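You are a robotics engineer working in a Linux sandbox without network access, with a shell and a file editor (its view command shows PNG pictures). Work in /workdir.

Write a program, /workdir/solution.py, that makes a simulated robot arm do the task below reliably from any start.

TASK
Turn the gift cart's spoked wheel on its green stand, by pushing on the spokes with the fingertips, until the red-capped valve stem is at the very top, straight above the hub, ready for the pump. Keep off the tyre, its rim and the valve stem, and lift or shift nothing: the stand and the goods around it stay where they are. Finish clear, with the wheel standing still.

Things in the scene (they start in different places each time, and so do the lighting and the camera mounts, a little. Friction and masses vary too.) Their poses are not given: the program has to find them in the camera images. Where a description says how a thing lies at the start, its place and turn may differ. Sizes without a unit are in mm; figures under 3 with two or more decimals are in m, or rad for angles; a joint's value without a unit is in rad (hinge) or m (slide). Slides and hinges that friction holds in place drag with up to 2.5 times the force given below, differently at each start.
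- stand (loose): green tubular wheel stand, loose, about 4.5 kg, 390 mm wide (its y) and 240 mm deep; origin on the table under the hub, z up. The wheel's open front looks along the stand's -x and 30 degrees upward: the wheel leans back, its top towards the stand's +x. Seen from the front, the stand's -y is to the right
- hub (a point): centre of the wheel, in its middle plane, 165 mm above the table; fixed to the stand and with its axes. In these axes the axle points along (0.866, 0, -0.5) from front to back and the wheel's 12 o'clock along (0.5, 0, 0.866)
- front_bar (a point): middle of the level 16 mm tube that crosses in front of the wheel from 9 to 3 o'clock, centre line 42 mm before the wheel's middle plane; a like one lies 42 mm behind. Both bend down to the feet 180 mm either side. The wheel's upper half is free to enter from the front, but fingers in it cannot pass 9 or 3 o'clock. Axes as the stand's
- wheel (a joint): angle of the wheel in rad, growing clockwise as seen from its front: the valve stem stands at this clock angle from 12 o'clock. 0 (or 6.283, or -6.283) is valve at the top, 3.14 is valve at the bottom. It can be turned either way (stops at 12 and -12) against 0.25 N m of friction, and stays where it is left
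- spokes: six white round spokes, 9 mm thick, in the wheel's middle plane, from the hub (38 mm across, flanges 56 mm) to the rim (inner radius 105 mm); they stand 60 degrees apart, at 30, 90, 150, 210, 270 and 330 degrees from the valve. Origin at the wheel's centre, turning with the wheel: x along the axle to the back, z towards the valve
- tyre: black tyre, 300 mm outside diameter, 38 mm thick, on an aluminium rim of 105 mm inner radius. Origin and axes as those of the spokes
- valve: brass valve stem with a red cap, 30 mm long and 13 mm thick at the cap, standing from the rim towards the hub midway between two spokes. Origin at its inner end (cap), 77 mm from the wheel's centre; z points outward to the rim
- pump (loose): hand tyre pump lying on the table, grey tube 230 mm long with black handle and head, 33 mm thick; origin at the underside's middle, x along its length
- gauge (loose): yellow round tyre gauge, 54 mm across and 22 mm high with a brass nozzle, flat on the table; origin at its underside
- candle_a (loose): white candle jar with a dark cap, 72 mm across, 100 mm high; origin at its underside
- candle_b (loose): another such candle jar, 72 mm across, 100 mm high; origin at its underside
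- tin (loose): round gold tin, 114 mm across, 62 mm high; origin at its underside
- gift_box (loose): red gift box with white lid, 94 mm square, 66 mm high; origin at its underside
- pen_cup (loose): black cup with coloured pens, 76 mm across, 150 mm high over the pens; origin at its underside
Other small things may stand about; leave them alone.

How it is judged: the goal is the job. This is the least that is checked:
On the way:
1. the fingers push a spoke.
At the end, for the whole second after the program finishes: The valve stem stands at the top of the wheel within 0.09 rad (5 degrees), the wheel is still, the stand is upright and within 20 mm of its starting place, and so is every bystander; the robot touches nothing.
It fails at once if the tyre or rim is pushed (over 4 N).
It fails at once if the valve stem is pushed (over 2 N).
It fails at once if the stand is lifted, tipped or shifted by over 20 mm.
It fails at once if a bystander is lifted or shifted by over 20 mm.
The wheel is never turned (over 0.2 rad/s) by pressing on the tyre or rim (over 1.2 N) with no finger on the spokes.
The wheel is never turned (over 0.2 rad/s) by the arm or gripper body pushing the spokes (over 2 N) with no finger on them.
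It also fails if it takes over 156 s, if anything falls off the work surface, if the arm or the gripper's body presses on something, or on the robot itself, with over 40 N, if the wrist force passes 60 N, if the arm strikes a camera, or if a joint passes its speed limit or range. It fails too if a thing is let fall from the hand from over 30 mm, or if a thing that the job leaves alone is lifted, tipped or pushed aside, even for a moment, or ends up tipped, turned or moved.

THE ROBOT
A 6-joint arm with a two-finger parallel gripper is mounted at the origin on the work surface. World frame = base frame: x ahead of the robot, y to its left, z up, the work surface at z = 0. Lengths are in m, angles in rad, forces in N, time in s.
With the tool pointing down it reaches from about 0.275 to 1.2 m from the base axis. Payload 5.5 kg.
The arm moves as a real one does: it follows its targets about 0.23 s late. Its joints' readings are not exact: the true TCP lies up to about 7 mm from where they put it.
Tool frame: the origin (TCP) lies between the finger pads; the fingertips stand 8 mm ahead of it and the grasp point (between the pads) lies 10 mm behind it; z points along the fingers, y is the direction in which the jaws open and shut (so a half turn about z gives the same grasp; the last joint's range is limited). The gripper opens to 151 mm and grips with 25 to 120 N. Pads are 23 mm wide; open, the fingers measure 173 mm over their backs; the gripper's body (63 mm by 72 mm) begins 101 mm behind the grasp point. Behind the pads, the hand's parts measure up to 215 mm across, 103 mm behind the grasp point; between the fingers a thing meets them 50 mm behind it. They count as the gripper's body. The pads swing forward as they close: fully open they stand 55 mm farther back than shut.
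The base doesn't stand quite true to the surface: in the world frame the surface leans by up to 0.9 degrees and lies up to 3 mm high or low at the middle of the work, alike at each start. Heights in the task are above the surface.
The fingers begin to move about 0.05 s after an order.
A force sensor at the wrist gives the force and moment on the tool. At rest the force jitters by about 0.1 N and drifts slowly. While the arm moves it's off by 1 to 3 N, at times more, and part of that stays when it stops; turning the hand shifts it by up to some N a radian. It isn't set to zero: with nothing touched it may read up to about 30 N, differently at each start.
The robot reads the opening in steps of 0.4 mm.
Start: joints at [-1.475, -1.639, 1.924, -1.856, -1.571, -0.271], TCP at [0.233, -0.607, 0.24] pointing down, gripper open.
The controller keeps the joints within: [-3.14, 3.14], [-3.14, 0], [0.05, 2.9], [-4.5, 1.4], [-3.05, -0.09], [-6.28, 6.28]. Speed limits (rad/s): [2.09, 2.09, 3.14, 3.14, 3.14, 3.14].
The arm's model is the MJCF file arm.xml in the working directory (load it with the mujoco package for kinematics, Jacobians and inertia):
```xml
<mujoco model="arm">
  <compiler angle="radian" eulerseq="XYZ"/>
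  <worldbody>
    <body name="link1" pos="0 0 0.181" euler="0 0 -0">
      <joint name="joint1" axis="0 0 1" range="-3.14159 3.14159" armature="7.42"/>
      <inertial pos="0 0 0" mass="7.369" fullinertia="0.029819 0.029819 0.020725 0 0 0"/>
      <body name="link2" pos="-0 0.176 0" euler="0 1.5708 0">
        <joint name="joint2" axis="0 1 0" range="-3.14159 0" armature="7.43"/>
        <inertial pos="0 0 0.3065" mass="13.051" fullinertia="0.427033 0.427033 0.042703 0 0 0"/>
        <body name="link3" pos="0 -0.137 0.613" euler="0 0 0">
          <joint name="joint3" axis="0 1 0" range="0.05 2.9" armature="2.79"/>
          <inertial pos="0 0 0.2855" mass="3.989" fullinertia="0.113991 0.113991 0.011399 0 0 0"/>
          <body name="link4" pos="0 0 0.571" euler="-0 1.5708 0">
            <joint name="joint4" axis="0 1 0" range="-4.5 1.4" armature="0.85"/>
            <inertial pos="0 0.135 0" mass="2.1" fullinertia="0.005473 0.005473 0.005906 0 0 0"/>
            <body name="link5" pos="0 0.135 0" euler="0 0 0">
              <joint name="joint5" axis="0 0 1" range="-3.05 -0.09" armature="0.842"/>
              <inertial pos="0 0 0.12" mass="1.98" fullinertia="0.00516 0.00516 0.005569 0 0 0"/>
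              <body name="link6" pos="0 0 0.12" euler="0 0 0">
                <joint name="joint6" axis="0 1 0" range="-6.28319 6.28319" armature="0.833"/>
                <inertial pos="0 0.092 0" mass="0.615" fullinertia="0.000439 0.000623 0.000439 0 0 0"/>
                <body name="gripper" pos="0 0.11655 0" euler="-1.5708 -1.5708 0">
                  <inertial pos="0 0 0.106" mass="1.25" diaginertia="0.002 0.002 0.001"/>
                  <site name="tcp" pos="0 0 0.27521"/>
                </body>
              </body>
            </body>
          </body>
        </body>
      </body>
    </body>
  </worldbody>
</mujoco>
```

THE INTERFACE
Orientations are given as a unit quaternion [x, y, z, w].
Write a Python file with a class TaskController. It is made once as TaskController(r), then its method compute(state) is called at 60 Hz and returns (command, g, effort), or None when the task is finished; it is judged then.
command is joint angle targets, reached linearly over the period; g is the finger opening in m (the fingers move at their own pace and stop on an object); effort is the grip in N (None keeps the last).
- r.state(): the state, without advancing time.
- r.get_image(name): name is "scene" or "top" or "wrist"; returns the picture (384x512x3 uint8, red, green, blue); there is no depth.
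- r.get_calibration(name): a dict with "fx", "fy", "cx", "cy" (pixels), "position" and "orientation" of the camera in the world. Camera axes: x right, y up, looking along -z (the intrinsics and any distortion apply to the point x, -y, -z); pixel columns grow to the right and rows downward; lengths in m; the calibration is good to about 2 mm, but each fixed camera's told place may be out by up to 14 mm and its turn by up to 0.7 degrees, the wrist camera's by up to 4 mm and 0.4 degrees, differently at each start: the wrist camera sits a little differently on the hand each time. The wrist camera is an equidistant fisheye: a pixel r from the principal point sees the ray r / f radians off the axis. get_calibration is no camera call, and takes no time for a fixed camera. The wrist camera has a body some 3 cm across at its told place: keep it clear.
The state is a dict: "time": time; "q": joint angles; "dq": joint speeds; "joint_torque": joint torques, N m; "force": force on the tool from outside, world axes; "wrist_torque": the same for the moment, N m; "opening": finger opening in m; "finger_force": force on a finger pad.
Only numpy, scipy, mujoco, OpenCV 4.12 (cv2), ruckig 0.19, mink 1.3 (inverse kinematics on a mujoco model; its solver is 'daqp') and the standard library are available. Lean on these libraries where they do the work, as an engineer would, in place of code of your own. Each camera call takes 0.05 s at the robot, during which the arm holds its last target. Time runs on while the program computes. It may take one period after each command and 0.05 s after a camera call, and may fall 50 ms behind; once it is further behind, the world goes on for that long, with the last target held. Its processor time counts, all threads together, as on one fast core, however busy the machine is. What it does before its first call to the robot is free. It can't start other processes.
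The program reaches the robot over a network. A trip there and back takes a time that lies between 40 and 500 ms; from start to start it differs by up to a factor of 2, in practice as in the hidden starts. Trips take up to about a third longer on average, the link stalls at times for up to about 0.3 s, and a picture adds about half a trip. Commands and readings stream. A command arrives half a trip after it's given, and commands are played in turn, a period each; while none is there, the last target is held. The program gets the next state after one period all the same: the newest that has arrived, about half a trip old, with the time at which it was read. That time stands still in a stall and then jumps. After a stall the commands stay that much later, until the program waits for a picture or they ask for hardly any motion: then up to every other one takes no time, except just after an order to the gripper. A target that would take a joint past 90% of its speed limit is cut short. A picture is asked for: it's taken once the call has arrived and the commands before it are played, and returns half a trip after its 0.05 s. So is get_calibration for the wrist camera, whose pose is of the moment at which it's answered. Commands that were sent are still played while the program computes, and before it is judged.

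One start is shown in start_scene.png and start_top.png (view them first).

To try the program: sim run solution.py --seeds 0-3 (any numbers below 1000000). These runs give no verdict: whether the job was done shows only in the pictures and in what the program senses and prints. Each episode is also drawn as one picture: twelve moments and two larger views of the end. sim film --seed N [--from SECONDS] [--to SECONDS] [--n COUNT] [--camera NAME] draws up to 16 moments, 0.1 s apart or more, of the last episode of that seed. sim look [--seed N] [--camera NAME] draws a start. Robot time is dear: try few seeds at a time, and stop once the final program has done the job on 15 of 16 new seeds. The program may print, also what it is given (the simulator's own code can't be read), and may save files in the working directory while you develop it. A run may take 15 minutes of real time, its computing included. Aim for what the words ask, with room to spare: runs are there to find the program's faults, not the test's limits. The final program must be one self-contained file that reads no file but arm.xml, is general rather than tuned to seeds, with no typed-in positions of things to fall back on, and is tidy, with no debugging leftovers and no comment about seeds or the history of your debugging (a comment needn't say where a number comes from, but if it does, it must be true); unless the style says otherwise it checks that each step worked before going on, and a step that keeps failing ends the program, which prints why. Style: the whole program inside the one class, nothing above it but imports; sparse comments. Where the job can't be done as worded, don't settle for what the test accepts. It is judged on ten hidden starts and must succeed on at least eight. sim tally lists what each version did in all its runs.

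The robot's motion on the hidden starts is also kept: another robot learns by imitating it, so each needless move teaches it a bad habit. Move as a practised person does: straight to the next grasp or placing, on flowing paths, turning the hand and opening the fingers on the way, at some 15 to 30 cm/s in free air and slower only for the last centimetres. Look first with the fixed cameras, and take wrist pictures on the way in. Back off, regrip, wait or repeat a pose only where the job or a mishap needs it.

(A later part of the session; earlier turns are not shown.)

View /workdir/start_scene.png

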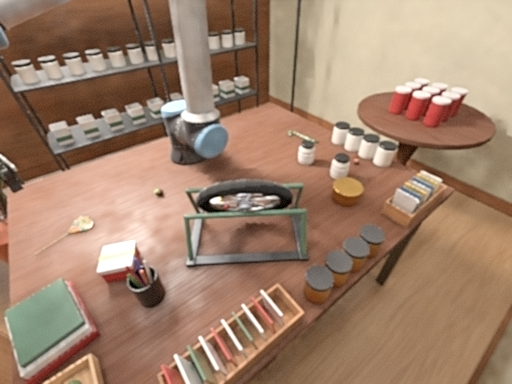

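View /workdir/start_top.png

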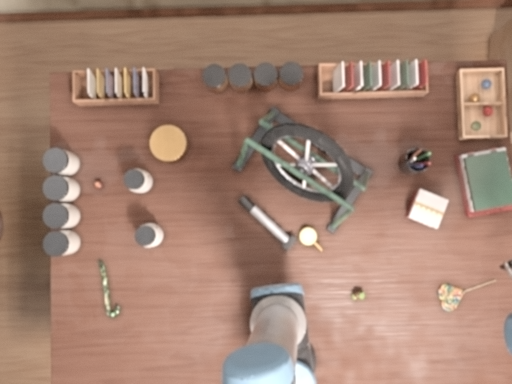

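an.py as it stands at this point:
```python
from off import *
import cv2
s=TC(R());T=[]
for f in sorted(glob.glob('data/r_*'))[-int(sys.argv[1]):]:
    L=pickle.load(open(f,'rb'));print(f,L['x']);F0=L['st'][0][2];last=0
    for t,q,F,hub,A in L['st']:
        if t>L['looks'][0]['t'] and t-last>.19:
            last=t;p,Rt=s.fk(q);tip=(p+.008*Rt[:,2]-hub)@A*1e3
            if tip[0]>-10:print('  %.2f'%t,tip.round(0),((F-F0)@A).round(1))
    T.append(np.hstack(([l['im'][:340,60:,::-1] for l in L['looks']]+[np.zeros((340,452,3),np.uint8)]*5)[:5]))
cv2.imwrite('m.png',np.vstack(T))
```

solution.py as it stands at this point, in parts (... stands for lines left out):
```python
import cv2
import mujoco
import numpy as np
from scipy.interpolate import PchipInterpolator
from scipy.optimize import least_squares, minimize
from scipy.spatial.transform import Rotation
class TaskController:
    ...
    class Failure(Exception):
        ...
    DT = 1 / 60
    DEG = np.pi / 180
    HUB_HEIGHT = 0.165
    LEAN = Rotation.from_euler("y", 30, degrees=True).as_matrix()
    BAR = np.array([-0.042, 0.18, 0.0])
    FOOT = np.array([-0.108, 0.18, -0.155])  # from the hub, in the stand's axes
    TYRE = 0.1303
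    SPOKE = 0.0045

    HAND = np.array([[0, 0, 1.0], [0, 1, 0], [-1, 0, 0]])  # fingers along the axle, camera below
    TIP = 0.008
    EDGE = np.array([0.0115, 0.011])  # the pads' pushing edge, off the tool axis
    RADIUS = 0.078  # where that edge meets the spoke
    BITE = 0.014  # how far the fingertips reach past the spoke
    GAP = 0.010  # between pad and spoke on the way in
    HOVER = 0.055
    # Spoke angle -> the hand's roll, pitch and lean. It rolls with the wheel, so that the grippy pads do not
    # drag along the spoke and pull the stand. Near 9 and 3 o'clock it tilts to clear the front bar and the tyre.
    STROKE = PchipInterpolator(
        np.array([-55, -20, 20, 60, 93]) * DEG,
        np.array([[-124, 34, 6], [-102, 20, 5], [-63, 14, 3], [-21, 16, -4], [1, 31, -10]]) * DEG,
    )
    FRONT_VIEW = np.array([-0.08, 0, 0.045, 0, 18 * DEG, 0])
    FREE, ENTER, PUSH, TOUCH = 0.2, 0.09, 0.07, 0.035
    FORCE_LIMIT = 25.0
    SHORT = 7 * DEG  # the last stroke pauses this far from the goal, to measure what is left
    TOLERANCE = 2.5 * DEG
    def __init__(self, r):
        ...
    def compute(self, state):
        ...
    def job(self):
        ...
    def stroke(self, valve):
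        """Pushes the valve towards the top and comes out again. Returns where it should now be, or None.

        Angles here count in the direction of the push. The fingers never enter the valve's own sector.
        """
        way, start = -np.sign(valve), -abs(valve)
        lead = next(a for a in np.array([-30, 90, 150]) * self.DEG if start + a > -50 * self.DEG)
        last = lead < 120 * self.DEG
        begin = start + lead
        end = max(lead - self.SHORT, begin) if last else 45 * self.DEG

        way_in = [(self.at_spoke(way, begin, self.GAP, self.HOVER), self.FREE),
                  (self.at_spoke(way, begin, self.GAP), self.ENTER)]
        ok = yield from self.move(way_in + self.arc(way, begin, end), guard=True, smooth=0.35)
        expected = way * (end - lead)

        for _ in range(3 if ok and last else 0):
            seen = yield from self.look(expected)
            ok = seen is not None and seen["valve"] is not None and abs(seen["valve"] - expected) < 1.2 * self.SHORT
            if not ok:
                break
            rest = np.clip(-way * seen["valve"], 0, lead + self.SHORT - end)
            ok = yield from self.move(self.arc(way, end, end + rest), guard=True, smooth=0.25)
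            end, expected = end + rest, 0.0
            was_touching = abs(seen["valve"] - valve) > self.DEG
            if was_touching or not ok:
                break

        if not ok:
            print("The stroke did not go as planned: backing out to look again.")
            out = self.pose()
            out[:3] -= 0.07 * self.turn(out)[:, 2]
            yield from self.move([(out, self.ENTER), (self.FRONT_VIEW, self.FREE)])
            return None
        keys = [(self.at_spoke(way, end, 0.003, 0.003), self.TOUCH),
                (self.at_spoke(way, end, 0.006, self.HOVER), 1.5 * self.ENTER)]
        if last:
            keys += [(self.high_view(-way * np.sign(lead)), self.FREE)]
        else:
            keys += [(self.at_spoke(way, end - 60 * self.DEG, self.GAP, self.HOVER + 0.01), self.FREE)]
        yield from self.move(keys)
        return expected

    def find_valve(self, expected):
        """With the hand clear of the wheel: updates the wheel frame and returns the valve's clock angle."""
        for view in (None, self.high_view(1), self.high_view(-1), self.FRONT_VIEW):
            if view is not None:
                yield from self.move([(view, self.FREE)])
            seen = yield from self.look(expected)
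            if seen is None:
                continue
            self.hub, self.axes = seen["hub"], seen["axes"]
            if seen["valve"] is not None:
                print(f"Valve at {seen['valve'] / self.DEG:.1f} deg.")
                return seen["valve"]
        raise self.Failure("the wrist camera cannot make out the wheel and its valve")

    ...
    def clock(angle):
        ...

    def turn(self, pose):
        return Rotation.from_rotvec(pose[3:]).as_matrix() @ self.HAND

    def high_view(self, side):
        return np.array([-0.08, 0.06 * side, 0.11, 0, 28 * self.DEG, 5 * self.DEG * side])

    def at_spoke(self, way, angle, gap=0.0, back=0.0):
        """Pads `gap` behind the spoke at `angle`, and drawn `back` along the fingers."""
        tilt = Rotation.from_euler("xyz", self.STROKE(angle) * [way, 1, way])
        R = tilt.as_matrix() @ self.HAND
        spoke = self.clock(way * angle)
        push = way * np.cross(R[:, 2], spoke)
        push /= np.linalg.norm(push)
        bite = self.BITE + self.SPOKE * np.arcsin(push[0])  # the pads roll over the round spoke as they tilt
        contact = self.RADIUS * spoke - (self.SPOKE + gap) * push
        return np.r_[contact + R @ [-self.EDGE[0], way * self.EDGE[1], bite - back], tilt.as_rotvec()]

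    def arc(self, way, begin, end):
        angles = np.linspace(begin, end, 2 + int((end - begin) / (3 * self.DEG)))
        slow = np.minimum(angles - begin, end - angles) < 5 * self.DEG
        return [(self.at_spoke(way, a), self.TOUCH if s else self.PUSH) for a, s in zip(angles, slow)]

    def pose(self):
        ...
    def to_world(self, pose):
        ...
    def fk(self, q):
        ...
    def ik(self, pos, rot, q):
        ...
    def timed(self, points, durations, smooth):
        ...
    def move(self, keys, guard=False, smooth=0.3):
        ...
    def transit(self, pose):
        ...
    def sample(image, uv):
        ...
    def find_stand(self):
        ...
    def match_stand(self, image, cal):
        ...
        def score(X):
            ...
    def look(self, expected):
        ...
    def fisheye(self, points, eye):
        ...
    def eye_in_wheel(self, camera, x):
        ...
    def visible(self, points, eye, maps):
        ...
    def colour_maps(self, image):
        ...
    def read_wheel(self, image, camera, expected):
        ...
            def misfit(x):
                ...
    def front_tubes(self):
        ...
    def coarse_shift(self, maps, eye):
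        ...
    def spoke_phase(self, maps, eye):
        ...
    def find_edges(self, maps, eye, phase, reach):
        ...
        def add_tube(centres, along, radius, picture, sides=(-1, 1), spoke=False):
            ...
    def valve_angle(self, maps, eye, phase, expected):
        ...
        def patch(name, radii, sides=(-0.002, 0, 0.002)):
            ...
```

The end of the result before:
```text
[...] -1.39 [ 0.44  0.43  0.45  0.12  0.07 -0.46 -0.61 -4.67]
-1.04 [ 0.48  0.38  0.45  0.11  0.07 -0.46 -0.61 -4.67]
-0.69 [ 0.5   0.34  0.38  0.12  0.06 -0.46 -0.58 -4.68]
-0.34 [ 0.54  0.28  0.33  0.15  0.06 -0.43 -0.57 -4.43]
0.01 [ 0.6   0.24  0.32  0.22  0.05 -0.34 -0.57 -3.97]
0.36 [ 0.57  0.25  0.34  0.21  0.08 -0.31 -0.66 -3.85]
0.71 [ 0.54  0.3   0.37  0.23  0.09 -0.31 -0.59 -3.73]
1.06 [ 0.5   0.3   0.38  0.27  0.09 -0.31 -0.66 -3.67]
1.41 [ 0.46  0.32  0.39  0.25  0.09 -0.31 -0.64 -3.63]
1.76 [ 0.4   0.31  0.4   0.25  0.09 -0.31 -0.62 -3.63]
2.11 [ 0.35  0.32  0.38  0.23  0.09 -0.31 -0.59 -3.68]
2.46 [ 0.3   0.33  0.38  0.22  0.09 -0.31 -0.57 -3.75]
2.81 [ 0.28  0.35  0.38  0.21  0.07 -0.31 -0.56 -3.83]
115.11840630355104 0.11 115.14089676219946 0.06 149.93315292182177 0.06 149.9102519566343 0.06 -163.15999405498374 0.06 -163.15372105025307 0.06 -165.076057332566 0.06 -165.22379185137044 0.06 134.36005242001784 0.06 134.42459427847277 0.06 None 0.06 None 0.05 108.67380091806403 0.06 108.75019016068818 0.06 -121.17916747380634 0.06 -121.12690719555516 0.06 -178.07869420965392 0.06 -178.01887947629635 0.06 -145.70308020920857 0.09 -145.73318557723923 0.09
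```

```bash
cd /workdir; sim run dev.py --seeds 0-3 | grep -v -e drawn -e Valve; python an.py 4
```

View /workdir/m.png

```text
seed 0: ran (15.36 s, 0.29 s of it while the program computed)
  peaks (forces smoothed over 0.04 s; joint_speed as a share of its limit): {'wrist_N': 15.93, 'joint_speed': 0.55}
  printed:
    top [ 0.635 -0.074  0.043] 1.24
     look t=4.1 exp None got 116.6 [-3.8 -4.2 -4.2]
     look t=9.7 exp 7.0 got 9.8 [-0.1 -0.6  1.9]
     look t=12.6 exp 0.0 got 0.2 [-1.5 -2.6  3.7]
    Done: the valve is at the top.
    STAND MOVED mm [(2.6, 1.0), (2.2, 1.0)]
seed 1: ran (21.32 s, 0.44 s of it while the program computed)
  peaks (forces smoothed over 0.04 s; joint_speed as a share of its limit): {'wrist_N': 9.58, 'joint_speed': 0.49}
  printed:
    top [ 0.573 -0.059  5.606] 1.14
     look t=4.7 exp None got 150.1 [ 22.8 -22.   12.2]
     look t=10.5 exp 105.0 got 109.4 [-3.7  2.2 -3.6]
     look t=14.9 exp 7.0 got 9.4 [ 3.4 -1.4  3.5]
     look t=18.1 exp 0.0 got -0.0 [ 2.8 -2.8  4.9]
    Done: the valve is at the top.
    STAND MOVED mm [(0.7, 1.0), (0.0, 1.0)]
seed 2: ran (22.32 s, 0.23 s of it while the program computed)
  peaks (forces smoothed over 0.04 s; joint_speed as a share of its limit): {'wrist_N': 7.43, 'joint_speed': 0.61}
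  printed:
    top [0.602 0.005 4.724] 1.12
     look t=5.5 exp None got -165.2 [ 10.2 -13.4   7.7]
     look t=11.6 exp -105.0 got -108.8 [-2.7  2.3 -1.7]
     look t=16.1 exp -7.0 got -12.0 [ 2.2 -2.5  1.6]
     look t=19.0 exp 0.0 got 1.1 [ 2.5 -2.4  3.2]
    Done: the valve is at the top.
    STAND MOVED mm [(3.1, 0.93), (0.0, 1.0)]
seed 3: ran (15.03 s, 0.28 s of it while the program computed)
  peaks (forces smoothed over 0.04 s; joint_speed as a share of its limit): {'wrist_N': 10.12, 'joint_speed': 0.55}
  printed:
    top [ 0.624 -0.089  6.116] 1.38
     look t=4.0 exp None got 115.0 [-1.2  6.5 -3.9]
     look t=9.5 exp 7.0 got 7.8 [-1.5 -0.9  0.9]
     look t=12.2 exp 0.0 got -0.2 [-3.5 -2.6  3.8]
    Done: the valve is at the top.
    STAND MOVED mm [(0.0, 1.0), (0.0, 1.0)]
4 run
data/r_1799217980154328757.pkl [ 0.63 -0.07  0.04]
  7.30 [ -3. -55.  49.] [-0.3 -2.7 -1.6]
  7.49 [  4. -52.  48.] [-0.7 -2.3 -0.9]
  7.68 [  6. -48.  50.] [-11.7 -10.9  -2.8]
  7.88 [  8. -40.  55.] [-13.  -10.9  -0.8]
  8.07 [  9. -30.  61.] [-12.9 -10.7  -0. ]
  8.26 [ 10. -17.  65.] [ -9.4 -11.9   1.3]
  8.46 [11. -3. 67.] [-10.1 -10.6   2.4]
  8.66 [12. 10. 67.] [ -7.6 -11.5   2.7]
  8.93 [14. 28. 62.] [-6.7 -9.4  5.4]
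  9.12 [15. 40. 55.] [-4.8 -7.8  7.5]
  9.35 [17. 52. 45.] [-3.3 -5.   8.4]
  9.54 [18. 59. 35.] [-2.6 -3.5  8.1]
  10.39 [19. 67. 20.] [-0.7 -3.5  8.1]
  10.58 [19. 67. 20.] [-0.8 -3.5  8.3]
  10.78 [19. 67. 20.] [-0.8 -3.4  8.3]
  10.97 [19. 67. 19.] [-1.2 -3.9  8.5]
  11.17 [19. 68. 16.] [-2.  -2.1  7.9]
  11.37 [20. 69. 10.] [-1.4 -1.   8.4]
  11.57 [20. 70.  7.] [-1.4 -0.5  8.4]
  11.77 [19. 70.  7.] [10.6 -1.4  2.4]
  11.97 [10. 68. 13.] [ 1.3 -2.1  0.4]
  12.16 [-6. 65. 26.] [ 1.  -1.9  0.6]
data/r_1799217982409691924.pkl [ 0.62 -0.09  6.12]
  7.24 [ -5. -53.  51.] [ 0.9 -0.5 -0.9]
  7.44 [  4. -51.  49.] [-0.1 -0.6 -0.9]
  7.63 [  7. -46.  52.] [-5.2 -7.  -1.8]
  7.83 [  8. -37.  57.] [-8.4 -7.4  0.2]
  8.03 [  9. -25.  62.] [-7.4 -6.4  1.4]
  8.22 [ 10. -13.  66.] [-6.8 -6.2  1.1]
  8.41 [11.  1. 67.] [-4.8 -6.4  2.5]
  8.60 [12. 14. 66.] [-4.6 -4.7  3.3]
  8.79 [14. 27. 62.] [-3.8 -4.6  3.1]
  8.99 [15. 39. 56.] [-2.  -4.3  4.2]
  9.19 [16. 50. 48.] [-2.8 -3.   4.7]
  9.48 [18. 61. 32.] [-1.9 -2.4  5. ]
  10.15 [19. 67. 19.] [ 0.9 -3.1  4.1]
  10.42 [19. 67. 19.] [ 0.9 -3.3  4.1]
  10.61 [19. 67. 19.] [ 1.2 -3.1  4.1]
  10.80 [19. 67. 18.] [ 0.4 -3.1  4.2]
  11.00 [19. 68. 14.] [-0.2 -1.9  4.7]
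  11.20 [20. 69. 10.] [-0.6 -0.8  4.5]
  11.39 [20. 69.  9.] [ 1.7 -1.4  3.5]
  11.59 [16. 69. 12.] [ 0.9 -0.5 -0.9]
  11.79 [ 1. 66. 23.] [-0.1 -0.6 -1. ]
data/r_1799217989462498652.pkl [ 0.57 -0.06  5.61]
  7.92 [ -1. -27.  68.] [-1.2  0.5 -1.3]
  8.12 [  7. -23.  65.] [-1.3  1.3 -1.1]
  8.32 [ 10. -17.  66.] [-1.4  0.6 -1.4]
  8.51 [11. -7. 67.] [-5.6 -3.9  2.6]
  8.70 [12.  6. 68.] [-4.  -2.8  4.1]
  8.89 [13. 19. 66.] [-2.4 -2.5  4.7]
  9.08 [14. 29. 63.] [-1.9 -0.9  5.3]
  9.30 [14. 35. 60.] [-2.2  0.4  5.2]
  9.50 [15. 36. 60.] [-1.1  0.1  4.9]
  9.70 [11. 35. 60.] [ 0.4  0.2 -1.4]
  9.90 [-5. 34. 66.] [-1.1  0.4 -2.1]
  12.92 [  0. -47.  54.] [-0.8  1.5 -0.6]
  13.12 [  6. -43.  54.] [-1.4  1.6 -0.9]
  13.31 [  8. -36.  57.] [-1.  2. -1.]
  13.51 [  9. -26.  62.] [-8.4 -5.4  1.6]
  13.70 [ 10. -14.  66.] [-6.  -5.1  1.7]
  13.90 [11.  0. 67.] [-5.7 -3.7  3.6]
  14.10 [12. 14. 66.] [-5.8 -2.9  3.9]
  14.30 [14. 27. 63.] [-4.9 -2.5  4.1]
  14.49 [15. 39. 56.] [-4.7 -1.5  3.1]
  14.69 [16. 50. 48.] [-4.  -1.4  3.8]
  14.89 [18. 58. 37.] [-3.2 -1.2  3.9]
  15.91 [19. 67. 19.] [-0.6 -2.7  2.7]
  16.11 [19. 67. 19.] [-0.3 -3.3  2.9]
  16.31 [19. 67. 19.] [-0.4 -3.2  2.8]
  16.51 [19. 67. 19.] [-0.3 -3.3  2.8]
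  16.70 [19. 68. 18.] [-1.1 -3.   3.1]
  16.90 [20. 69. 13.] [-1.7 -2.   3.5]
  17.12 [20. 70.  8.] [-2.2 -1.4  3.4]
  17.32 [20. 70.  7.] [ 2.6 -0.6  1.2]
  17.52 [16. 69. 10.] [-0.3  0.3 -2.1]
  17.72 [ 0. 67. 21.] [-1.3  0.8 -2.1]
data/r_1799217992658306504.pkl [0.6  0.01 4.72]
  8.77 [-6. 44. 59.] [ 0.6 -0.4 -0.3]
  8.97 [ 4. 41. 57.] [ 0.5 -0.4 -0.2]
  9.17 [ 7. 36. 58.] [ 0.9 -0.2  0.4]
  9.37 [ 9. 27. 62.] [-2.8  4.7  0.3]
  9.56 [10. 15. 65.] [-2.7  5.   2.4]
  9.75 [11.  2. 67.] [-2.5  4.2  3.8]
  9.95 [ 12. -11.  66.] [-2.5  2.8  5. ]
  10.15 [ 13. -24.  63.] [-2.2  1.6  4.7]
  10.38 [ 14. -33.  60.] [-2.4  1.   4.6]
  10.58 [ 14. -35.  59.] [-1.   1.6  4.1]
  10.78 [ 10. -35.  61.] [2.4 0.8 0.2]
  10.97 [ -7. -33.  66.] [-0.4 -0.5  0. ]
  14.01 [-1. 47. 55.] [ 0.8 -0.8  0.2]
  14.28 [ 6. 41. 55.] [ 0.3 -0.5 -0. ]
  14.47 [ 8. 34. 58.] [ 0.1  5.6 -1.7]
  14.66 [ 9. 24. 63.] [-2.5  5.2  1.5]
  14.86 [10. 12. 66.] [-1.9  4.4  3. ]
  15.05 [11.  0. 67.] [-2.2  3.7  5.5]
  15.25 [ 12. -13.  66.] [-2.4  1.7  5.1]
  15.44 [ 13. -25.  63.] [-2.3  1.7  6.6]
  15.63 [ 15. -37.  57.] [-2.   0.3  6.7]
  15.86 [ 16. -49.  47.] [-2.  -0.2  6.5]
  16.05 [ 17. -58.  37.] [-1.7 -1.2  5.7]
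  16.73 [ 19. -67.  19.] [-0.4 -1.9  4.7]
  16.98 [ 19. -67.  19.] [-0.4 -1.8  4.6]
  17.18 [ 19. -67.  19.] [-0.3 -1.9  4.7]
  17.38 [ 19. -67.  19.] [-0.4 -1.9  4.6]
  17.58 [ 19. -67.  18.] [-0.7 -1.7  5.1]
  17.77 [ 19. -68.  14.] [-0.2 -2.5  4.7]
  17.97 [ 20. -70.   7.] [-0.2 -2.7  4.7]
  18.17 [ 20. -70.   3.] [ 0.1 -2.6  4.7]
  18.36 [ 20. -71.   2.] [ 1.6 -2.5  2.1]
  18.55 [ 13. -69.   8.] [ 0.1 -0.6 -1.8]
  18.74 [ -3. -66.  21.] [-0.8  0.3 -1.1]
```

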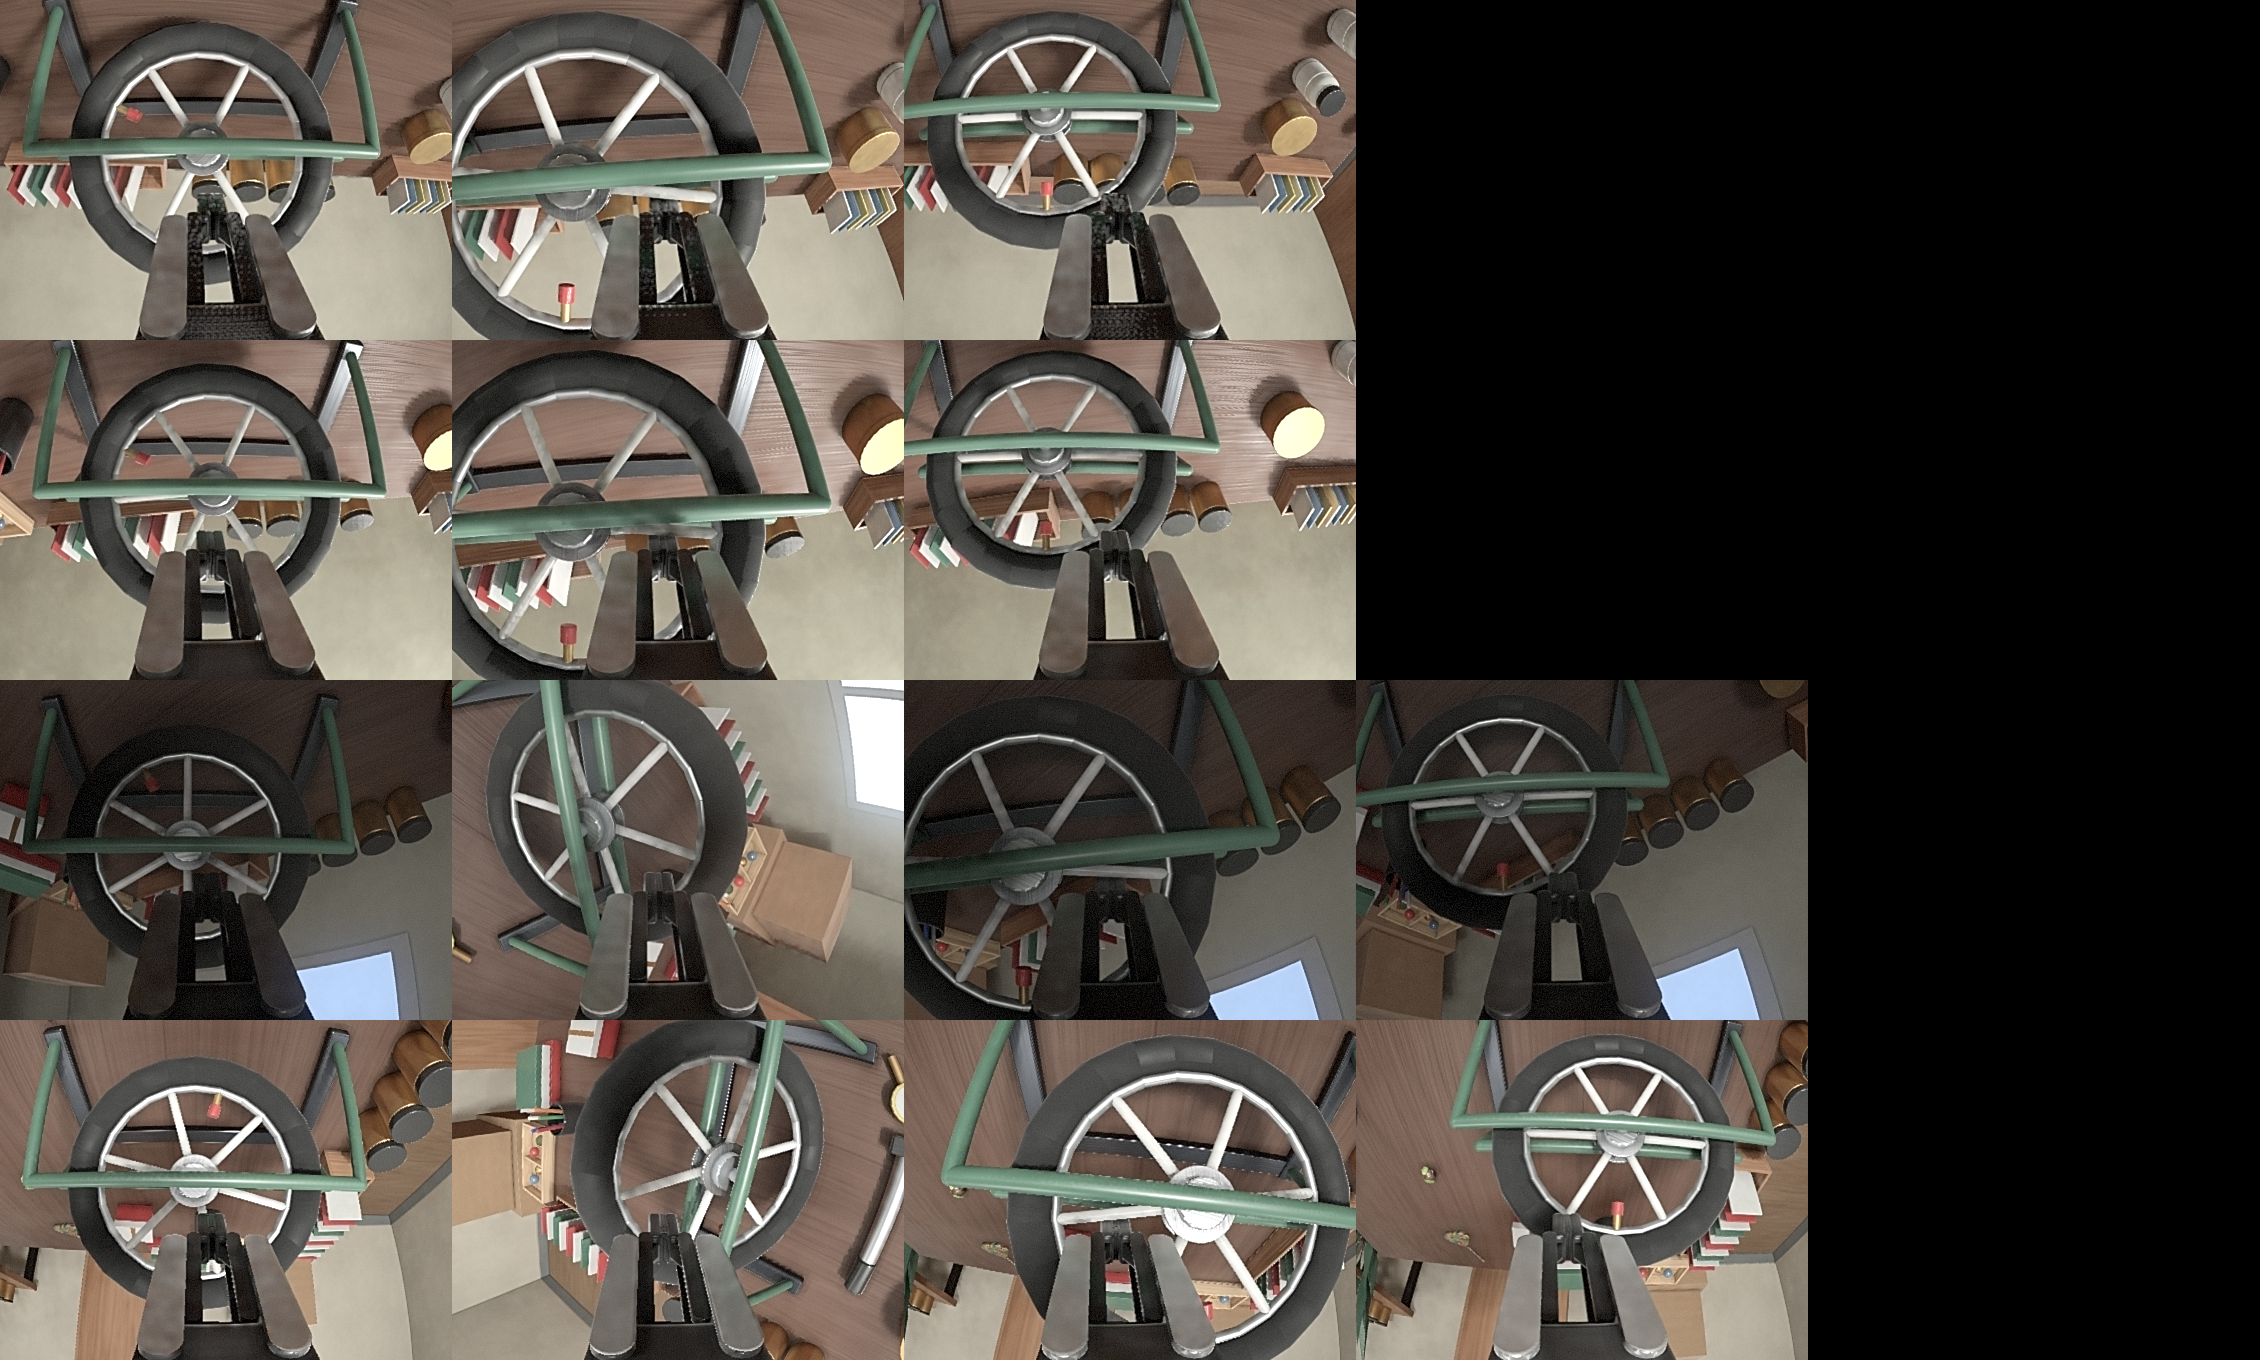

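```bash
cd /workdir; python - <<'E'
s=open('solution.py').read()
def rep(a,b):
    global s
    assert s.count(a)==1,a
    s=s.replace(a,b)
rep("    HOVER = 0.055\n","    GIVE = 0.003  # how far the hand yields under the push\n    HOVER = 0.055\n")
rep("(self.at_spoke(way, begin, self.GAP), self.ENTER)]","(self.at_spoke(way, begin, self.GAP, -0.002), self.ENTER)]")
rep("def at_spoke(self, way, angle, gap=0.0, back=0.0)","def at_spoke(self, way, angle, gap, back=0.0)")
rep("return [(self.at_spoke(way, a), self","return [(self.at_spoke(way, a, -self.GIVE), self")
rep("""(self.at_spoke(way, end, 0.003, 0.003), self.TOUCH),
                (self.at_spoke(way, end, 0.006,""","""(self.at_spoke(way, end, 0.003), self.TOUCH),
                (self.at_spoke(way, end, 0.004, 0.005), self.TOUCH),
                (self.at_spoke(way, end, 0.006,""")
rep("""            self.hub, self.axes = seen["hub"], seen["axes"]
""","""            if expected is None:
                self.hub, self.axes = seen["hub"], seen["axes"]
            else:
                self.hub = (self.hub + seen["hub"]) / 2
""")
open('solution.py','w').write(s)
E
sim run dev.py --seeds 0,6,20,21,22,23 | grep -v -e drawn -e Valve; python an.py 6 | awk 'NR%2==0 || /data/'
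```

View /workdir/m.png

```text
seed 0: ran (15.42 s, 0.27 s of it while the program computed)
  peaks (forces smoothed over 0.04 s; joint_speed as a share of its limit): {'wrist_N': 15.56, 'joint_speed': 0.55}
  printed:
    top [ 0.635 -0.074  0.043] 1.24
     look t=4.1 exp None got 116.6 [-3.8 -4.2 -4.2]
     look t=9.7 exp 7.0 got 7.1 [-0.2 -0.5  1.8]
     look t=12.8 exp 0.0 got 0.5 [-1.9 -3.1  3.1]
    Done: the valve is at the top.
    STAND MOVED mm [(1.8, 1.0), (1.4, 1.0)]
seed 6: ran (15.52 s, 0.22 s of it while the program computed)
  peaks (forces smoothed over 0.04 s; joint_speed as a share of its limit): {'wrist_N': 11.82, 'joint_speed': 0.47}
  printed:
    top [ 0.58  -0.003  0.596] 1.19
     look t=4.2 exp None got -102.6 [4.9 5.  0. ]
     look t=9.4 exp -7.0 got -7.3 [-1.4 -1.9  0.3]
     look t=12.5 exp 0.0 got 0.6 [-4.3 -2.1  2.1]
    Done: the valve is at the top.
    STAND MOVED mm [(0.0, 0.99), (1.0, 0.99)]
seed 20: ran (27.15 s, 0.38 s of it while the program computed)
  peaks (forces smoothed over 0.04 s; joint_speed as a share of its limit): {'wrist_N': 18.07, 'joint_speed': 0.54}
  printed:
    top [0.516 0.043 4.146] 1.23
     look t=5.3 exp None got 128.0 [-5.1 -2.2 -2.4]
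     look t=11.5 exp 7.0 got None None
    The stroke did not go as planned: backing out to look again.
     look t=14.1 exp None got None [-2.7 -3.1  3.5]
     look t=16.1 exp None got 4.2 [ 3.1  4.2 -0.3]
     look t=20.1 exp 4.2 got 2.2 [-1.5  1.7 -3.6]
     look t=23.6 exp 0.0 got -0.5 [-3.  -3.2 -2.9]
    Done: the valve is at the top.
    STAND MOVED mm [(33.0, 0.47), (0.0, 0.99)]
seed 21: ran (25.83 s, 0.33 s of it while the program computed)
  peaks (forces smoothed over 0.04 s; joint_speed as a share of its limit): {'wrist_N': 10.96, 'joint_speed': 0.53}
  printed:
    top [ 0.531 -0.011  2.178] 1.22
     look t=4.5 exp None got -159.1 [-0.7 25.8 -3.6]
     look t=10.8 exp -105.0 got None None
     look t=13.3 exp -105.0 got -104.9 [-3.5  2.5 -2.2]
     look t=19.0 exp -7.0 got -5.4 [ 0.3 -0.6  0.5]
     look t=22.1 exp 0.0 got 0.1 [-1.9  0.2  1. ]
    Done: the valve is at the top.
    STAND MOVED mm [(0.0, 1.0), (0.7, 1.0)]
seed 22: ran (22.41 s, 0.35 s of it while the program computed)
  peaks (forces smoothed over 0.04 s; joint_speed as a share of its limit): {'wrist_N': 12.93, 'joint_speed': 0.54}
  printed:
    top [ 0.486 -0.099  2.553] 1.27
     look t=4.1 exp None got 173.8 [6.  0.7 0.4]
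     look t=10.9 exp 105.0 got 106.0 [-3.1 -0.1 -0.2]
     look t=15.7 exp 7.0 got 7.5 [ 0.5  0.8 -0.6]
     look t=18.9 exp 0.0 got -0.4 [-0.3  1.4  0.6]
    Done: the valve is at the top.
    STAND MOVED mm [(0.0, 1.0), (1.1, 0.96)]
seed 23: ran (23.2 s, 0.21 s of it while the program computed)
  peaks (forces smoothed over 0.04 s; joint_speed as a share of its limit): {'wrist_N': 7.26, 'joint_speed': 0.59}
  printed:
    top [ 0.502 -0.114  4.223] 1.23
     look t=4.6 exp None got -155.8 [-1.2  1.5  1.8]
     look t=10.7 exp -105.0 got -106.3 [-2.1  0.8  1.4]
     look t=15.2 exp -7.0 got -8.0 [-0.  -0.7 -1. ]
     look t=18.3 exp 0.0 got None None
     look t=20.1 exp 0.0 got 0.7 [2.5 0.6 0.8]
    Done: the valve is at the top.
    STAND MOVED mm [(11.2, 0.31), (0.5, 0.99)]
6 run
data/r_1799218071294328635.pkl [ 0.63 -0.07  0.04]
  7.30 [ -3. -55.  48.] [-0.2 -2.7 -1.6]
  7.68 [  7. -48.  49.] [-15.4 -10.1  -3.5]
  8.07 [  9. -33.  58.] [-13.7 -10.5  -1.7]
  8.46 [11. -8. 66.] [-11.3 -11.    0.5]
  8.93 [13. 24. 62.] [ -6.8 -10.7   3.4]
  9.35 [15. 49. 47.] [-3.6 -7.1  7.3]
  9.74 [17. 63. 27.] [-2.8 -3.2  8.6]
  10.68 [18. 67. 17.] [ 0.3 -3.5  8.3]
  11.06 [18. 67. 16.] [ 0.1 -3.8  8.6]
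  11.45 [18. 69.  9.] [-1.  -1.5  8.1]
  11.84 [19. 70.  9.] [ 0.7 -2.3  0.8]
  12.23 [ 1. 66. 24.] [ 0.6 -1.8  1. ]
data/r_1799218073585851823.pkl [ 0.58 -0.    0.6 ]
  7.25 [-7. 41. 61.] [-0.1  0.6 -0.1]
  7.64 [ 8. 35. 59.] [0.1 0.2 0.1]
  8.04 [10. 17. 64.] [-1.8  7.6  3.6]
  8.43 [12. -9. 66.] [2.6 6.3 9.1]
  8.81 [ 14. -34.  59.] [ 3.8  1.1 10.5]
  9.28 [ 16. -58.  38.] [ 2.2 -3.7 10.5]
  10.40 [ 17. -68.  17.] [ 1.2 -1.5  8.6]
  10.81 [ 17. -68.  17.] [ 1.3 -1.5  8.4]
  11.22 [ 18. -69.  12.] [ 0.4 -2.9  9.6]
  11.64 [ 19. -70.   8.] [-0.2 -2.8  2.4]
  12.03 [  8. -67.  19.] [ 0.  -1.1  0.2]
data/r_1799218090343974777.pkl [ 0.53 -0.01  2.18]
  7.87 [-8. 37. 64.] [ 0.3 -0.   0.9]
  8.31 [ 9. 31. 61.] [0.4 0.3 0.2]
  8.71 [10. 13. 65.] [-3.6  7.6  3.9]
  9.11 [ 12. -11.  65.] [-4.   6.5  5.5]
  9.51 [ 14. -33.  58.] [-2.4  4.4  5.7]
  9.98 [ 14. -36.  58.] [ 0.6 -0.4  0.1]
  10.37 [ -8. -33.  67.] [-0.4 -0.3  1. ]
  17.15 [ 6. 40. 57.] [-0.1  0.2  0.6]
  17.54 [ 9. 27. 61.] [-3.2  8.8  1.1]
  17.94 [11.  2. 66.] [-4.3  7.9  7.3]
  18.32 [ 13. -24.  62.] [-2.8  5.4  8. ]
  18.72 [ 15. -47.  48.] [-2.1  2.1  9. ]
  19.95 [ 18. -68.  16.] [-1.1  2.4  8.2]
  20.34 [ 18. -68.  16.] [-1.1  2.6  8.3]
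  20.73 [ 18. -68.  15.] [-1.   2.7  8. ]
  21.12 [ 18. -69.  10.] [-1.2  1.3  8.6]
  21.52 [ 19. -69.  13.] [0.2 0.3 0.6]
  21.91 [ -3. -65.  28.] [ 0.5 -0.7  0.2]
data/r_1799218090682569530.pkl [0.52 0.04 4.15]
  9.07 [ -4. -64.  36.] [-0.  -0.5 -1. ]
  9.48 [  6. -57.  40.] [-5.  -8.7 -5.7]
  9.88 [  8. -40.  54.] [-10.6 -12.    3.9]
  10.28 [ 10. -15.  64.] [-6.9 -9.5  9. ]
  10.68 [12. 13. 65.] [-3.9 -5.7 11.9]
  11.07 [14. 36. 57.] [-2.2 -3.2 11.2]
  11.47 [16. 56. 39.] [-1.3 -0.4 10.7]
  12.53 [18. 68. 16.] [ 1.8 -3.7  9.3]
  13.04 [18. 68. 16.] [ 1.6 -3.5  9.3]
  13.43 [10. 66. 19.] [9.7 0.9 4.5]
  20.06 [ -3. -61.  41.] [ 0.4 -0.6 -0.4]
  21.18 [  6. -53.  44.] [-14.6  -9.9  -0.3]
  21.57 [  6. -53.  44.] [-14.7  -9.9  -0.4]
  21.96 [  6. -51.  45.] [-14.8  -9.8   0. ]
  22.34 [  5. -53.  45.] [ 0.2  0.1 -0.8]
data/r_1799218107757760854.pkl [ 0.49 -0.1   2.55]
  8.22 [  6. -48.  50.] [ 0.2 -0.4  0.8]
  8.62 [  8. -34.  58.] [ -2.4 -10.2   4.1]
  9.02 [11. -8. 66.] [ 1.2 -8.3  9.5]
  9.40 [13. 18. 64.] [ 3.1 -3.7 12. ]
  9.78 [15. 36. 58.] [ 5.1 -0.8 11. ]
  10.18 [14. 36. 58.] [ 0.  -0.3  0.2]
  13.68 [  2. -44.  56.] [ 0.2 -0.9  0.5]
  14.07 [  8. -35.  58.] [-1.2 -8.1 -0.7]
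  14.47 [ 10. -14.  65.] [-0.5 -8.7  9. ]
  14.87 [12. 13. 65.] [ 2.8 -4.3 11.7]
  15.43 [15. 45. 51.] [ 3.2  2.6 12.9]
  16.73 [18. 68. 16.] [4.3 3.5 8.8]
  17.12 [18. 68. 16.] [4.5 3.4 8.8]
  17.52 [18. 68. 16.] [4.3 3.4 8.7]
  17.92 [19. 69.  9.] [3.6 5.  8.8]
  18.31 [19. 70.  8.] [ 0.1  0.  -0.2]
  18.73 [-2. 66. 25.] [-0.   0.3 -0.1]
data/r_1799218110296850580.pkl [ 0.5  -0.11  4.22]
  7.87 [-6. 34. 66.] [ 1.7 -1.5  1.5]
  8.26 [ 9. 27. 62.] [ 0.8 -1.1  1.5]
  8.64 [10. 11. 65.] [0.5 3.5 2.8]
  9.12 [ 12. -20.  63.] [1.4 1.5 5.6]
  9.52 [ 14. -36.  57.] [ 2.2 -0.6  5.5]
  9.90 [ 14. -36.  59.] [ 1.3 -2.1  1.3]
  12.96 [-0. 45. 57.] [ 1.9 -0.5  1.4]
  13.36 [ 8. 39. 56.] [ 0.9 -0.6  1.9]
  13.74 [ 9. 26. 61.] [1.  3.7 0.8]
  14.13 [11.  1. 66.] [1.2 2.5 4.7]
  14.53 [ 13. -26.  61.] [3.3 0.4 7.5]
  14.93 [ 15. -49.  47.] [ 1.8 -3.3  8. ]
  15.96 [ 18. -68.  16.] [ 2.7 -5.1  5.5]
  16.35 [ 18. -68.  16.] [ 3.  -4.7  5.2]
  16.74 [ 18. -68.  15.] [ 2.7 -4.2  5.6]
  17.14 [ 18. -70.   7.] [ 2.  -5.   5.6]
  17.53 [ 19. -70.   8.] [ 0.9 -1.9  0.2]
```

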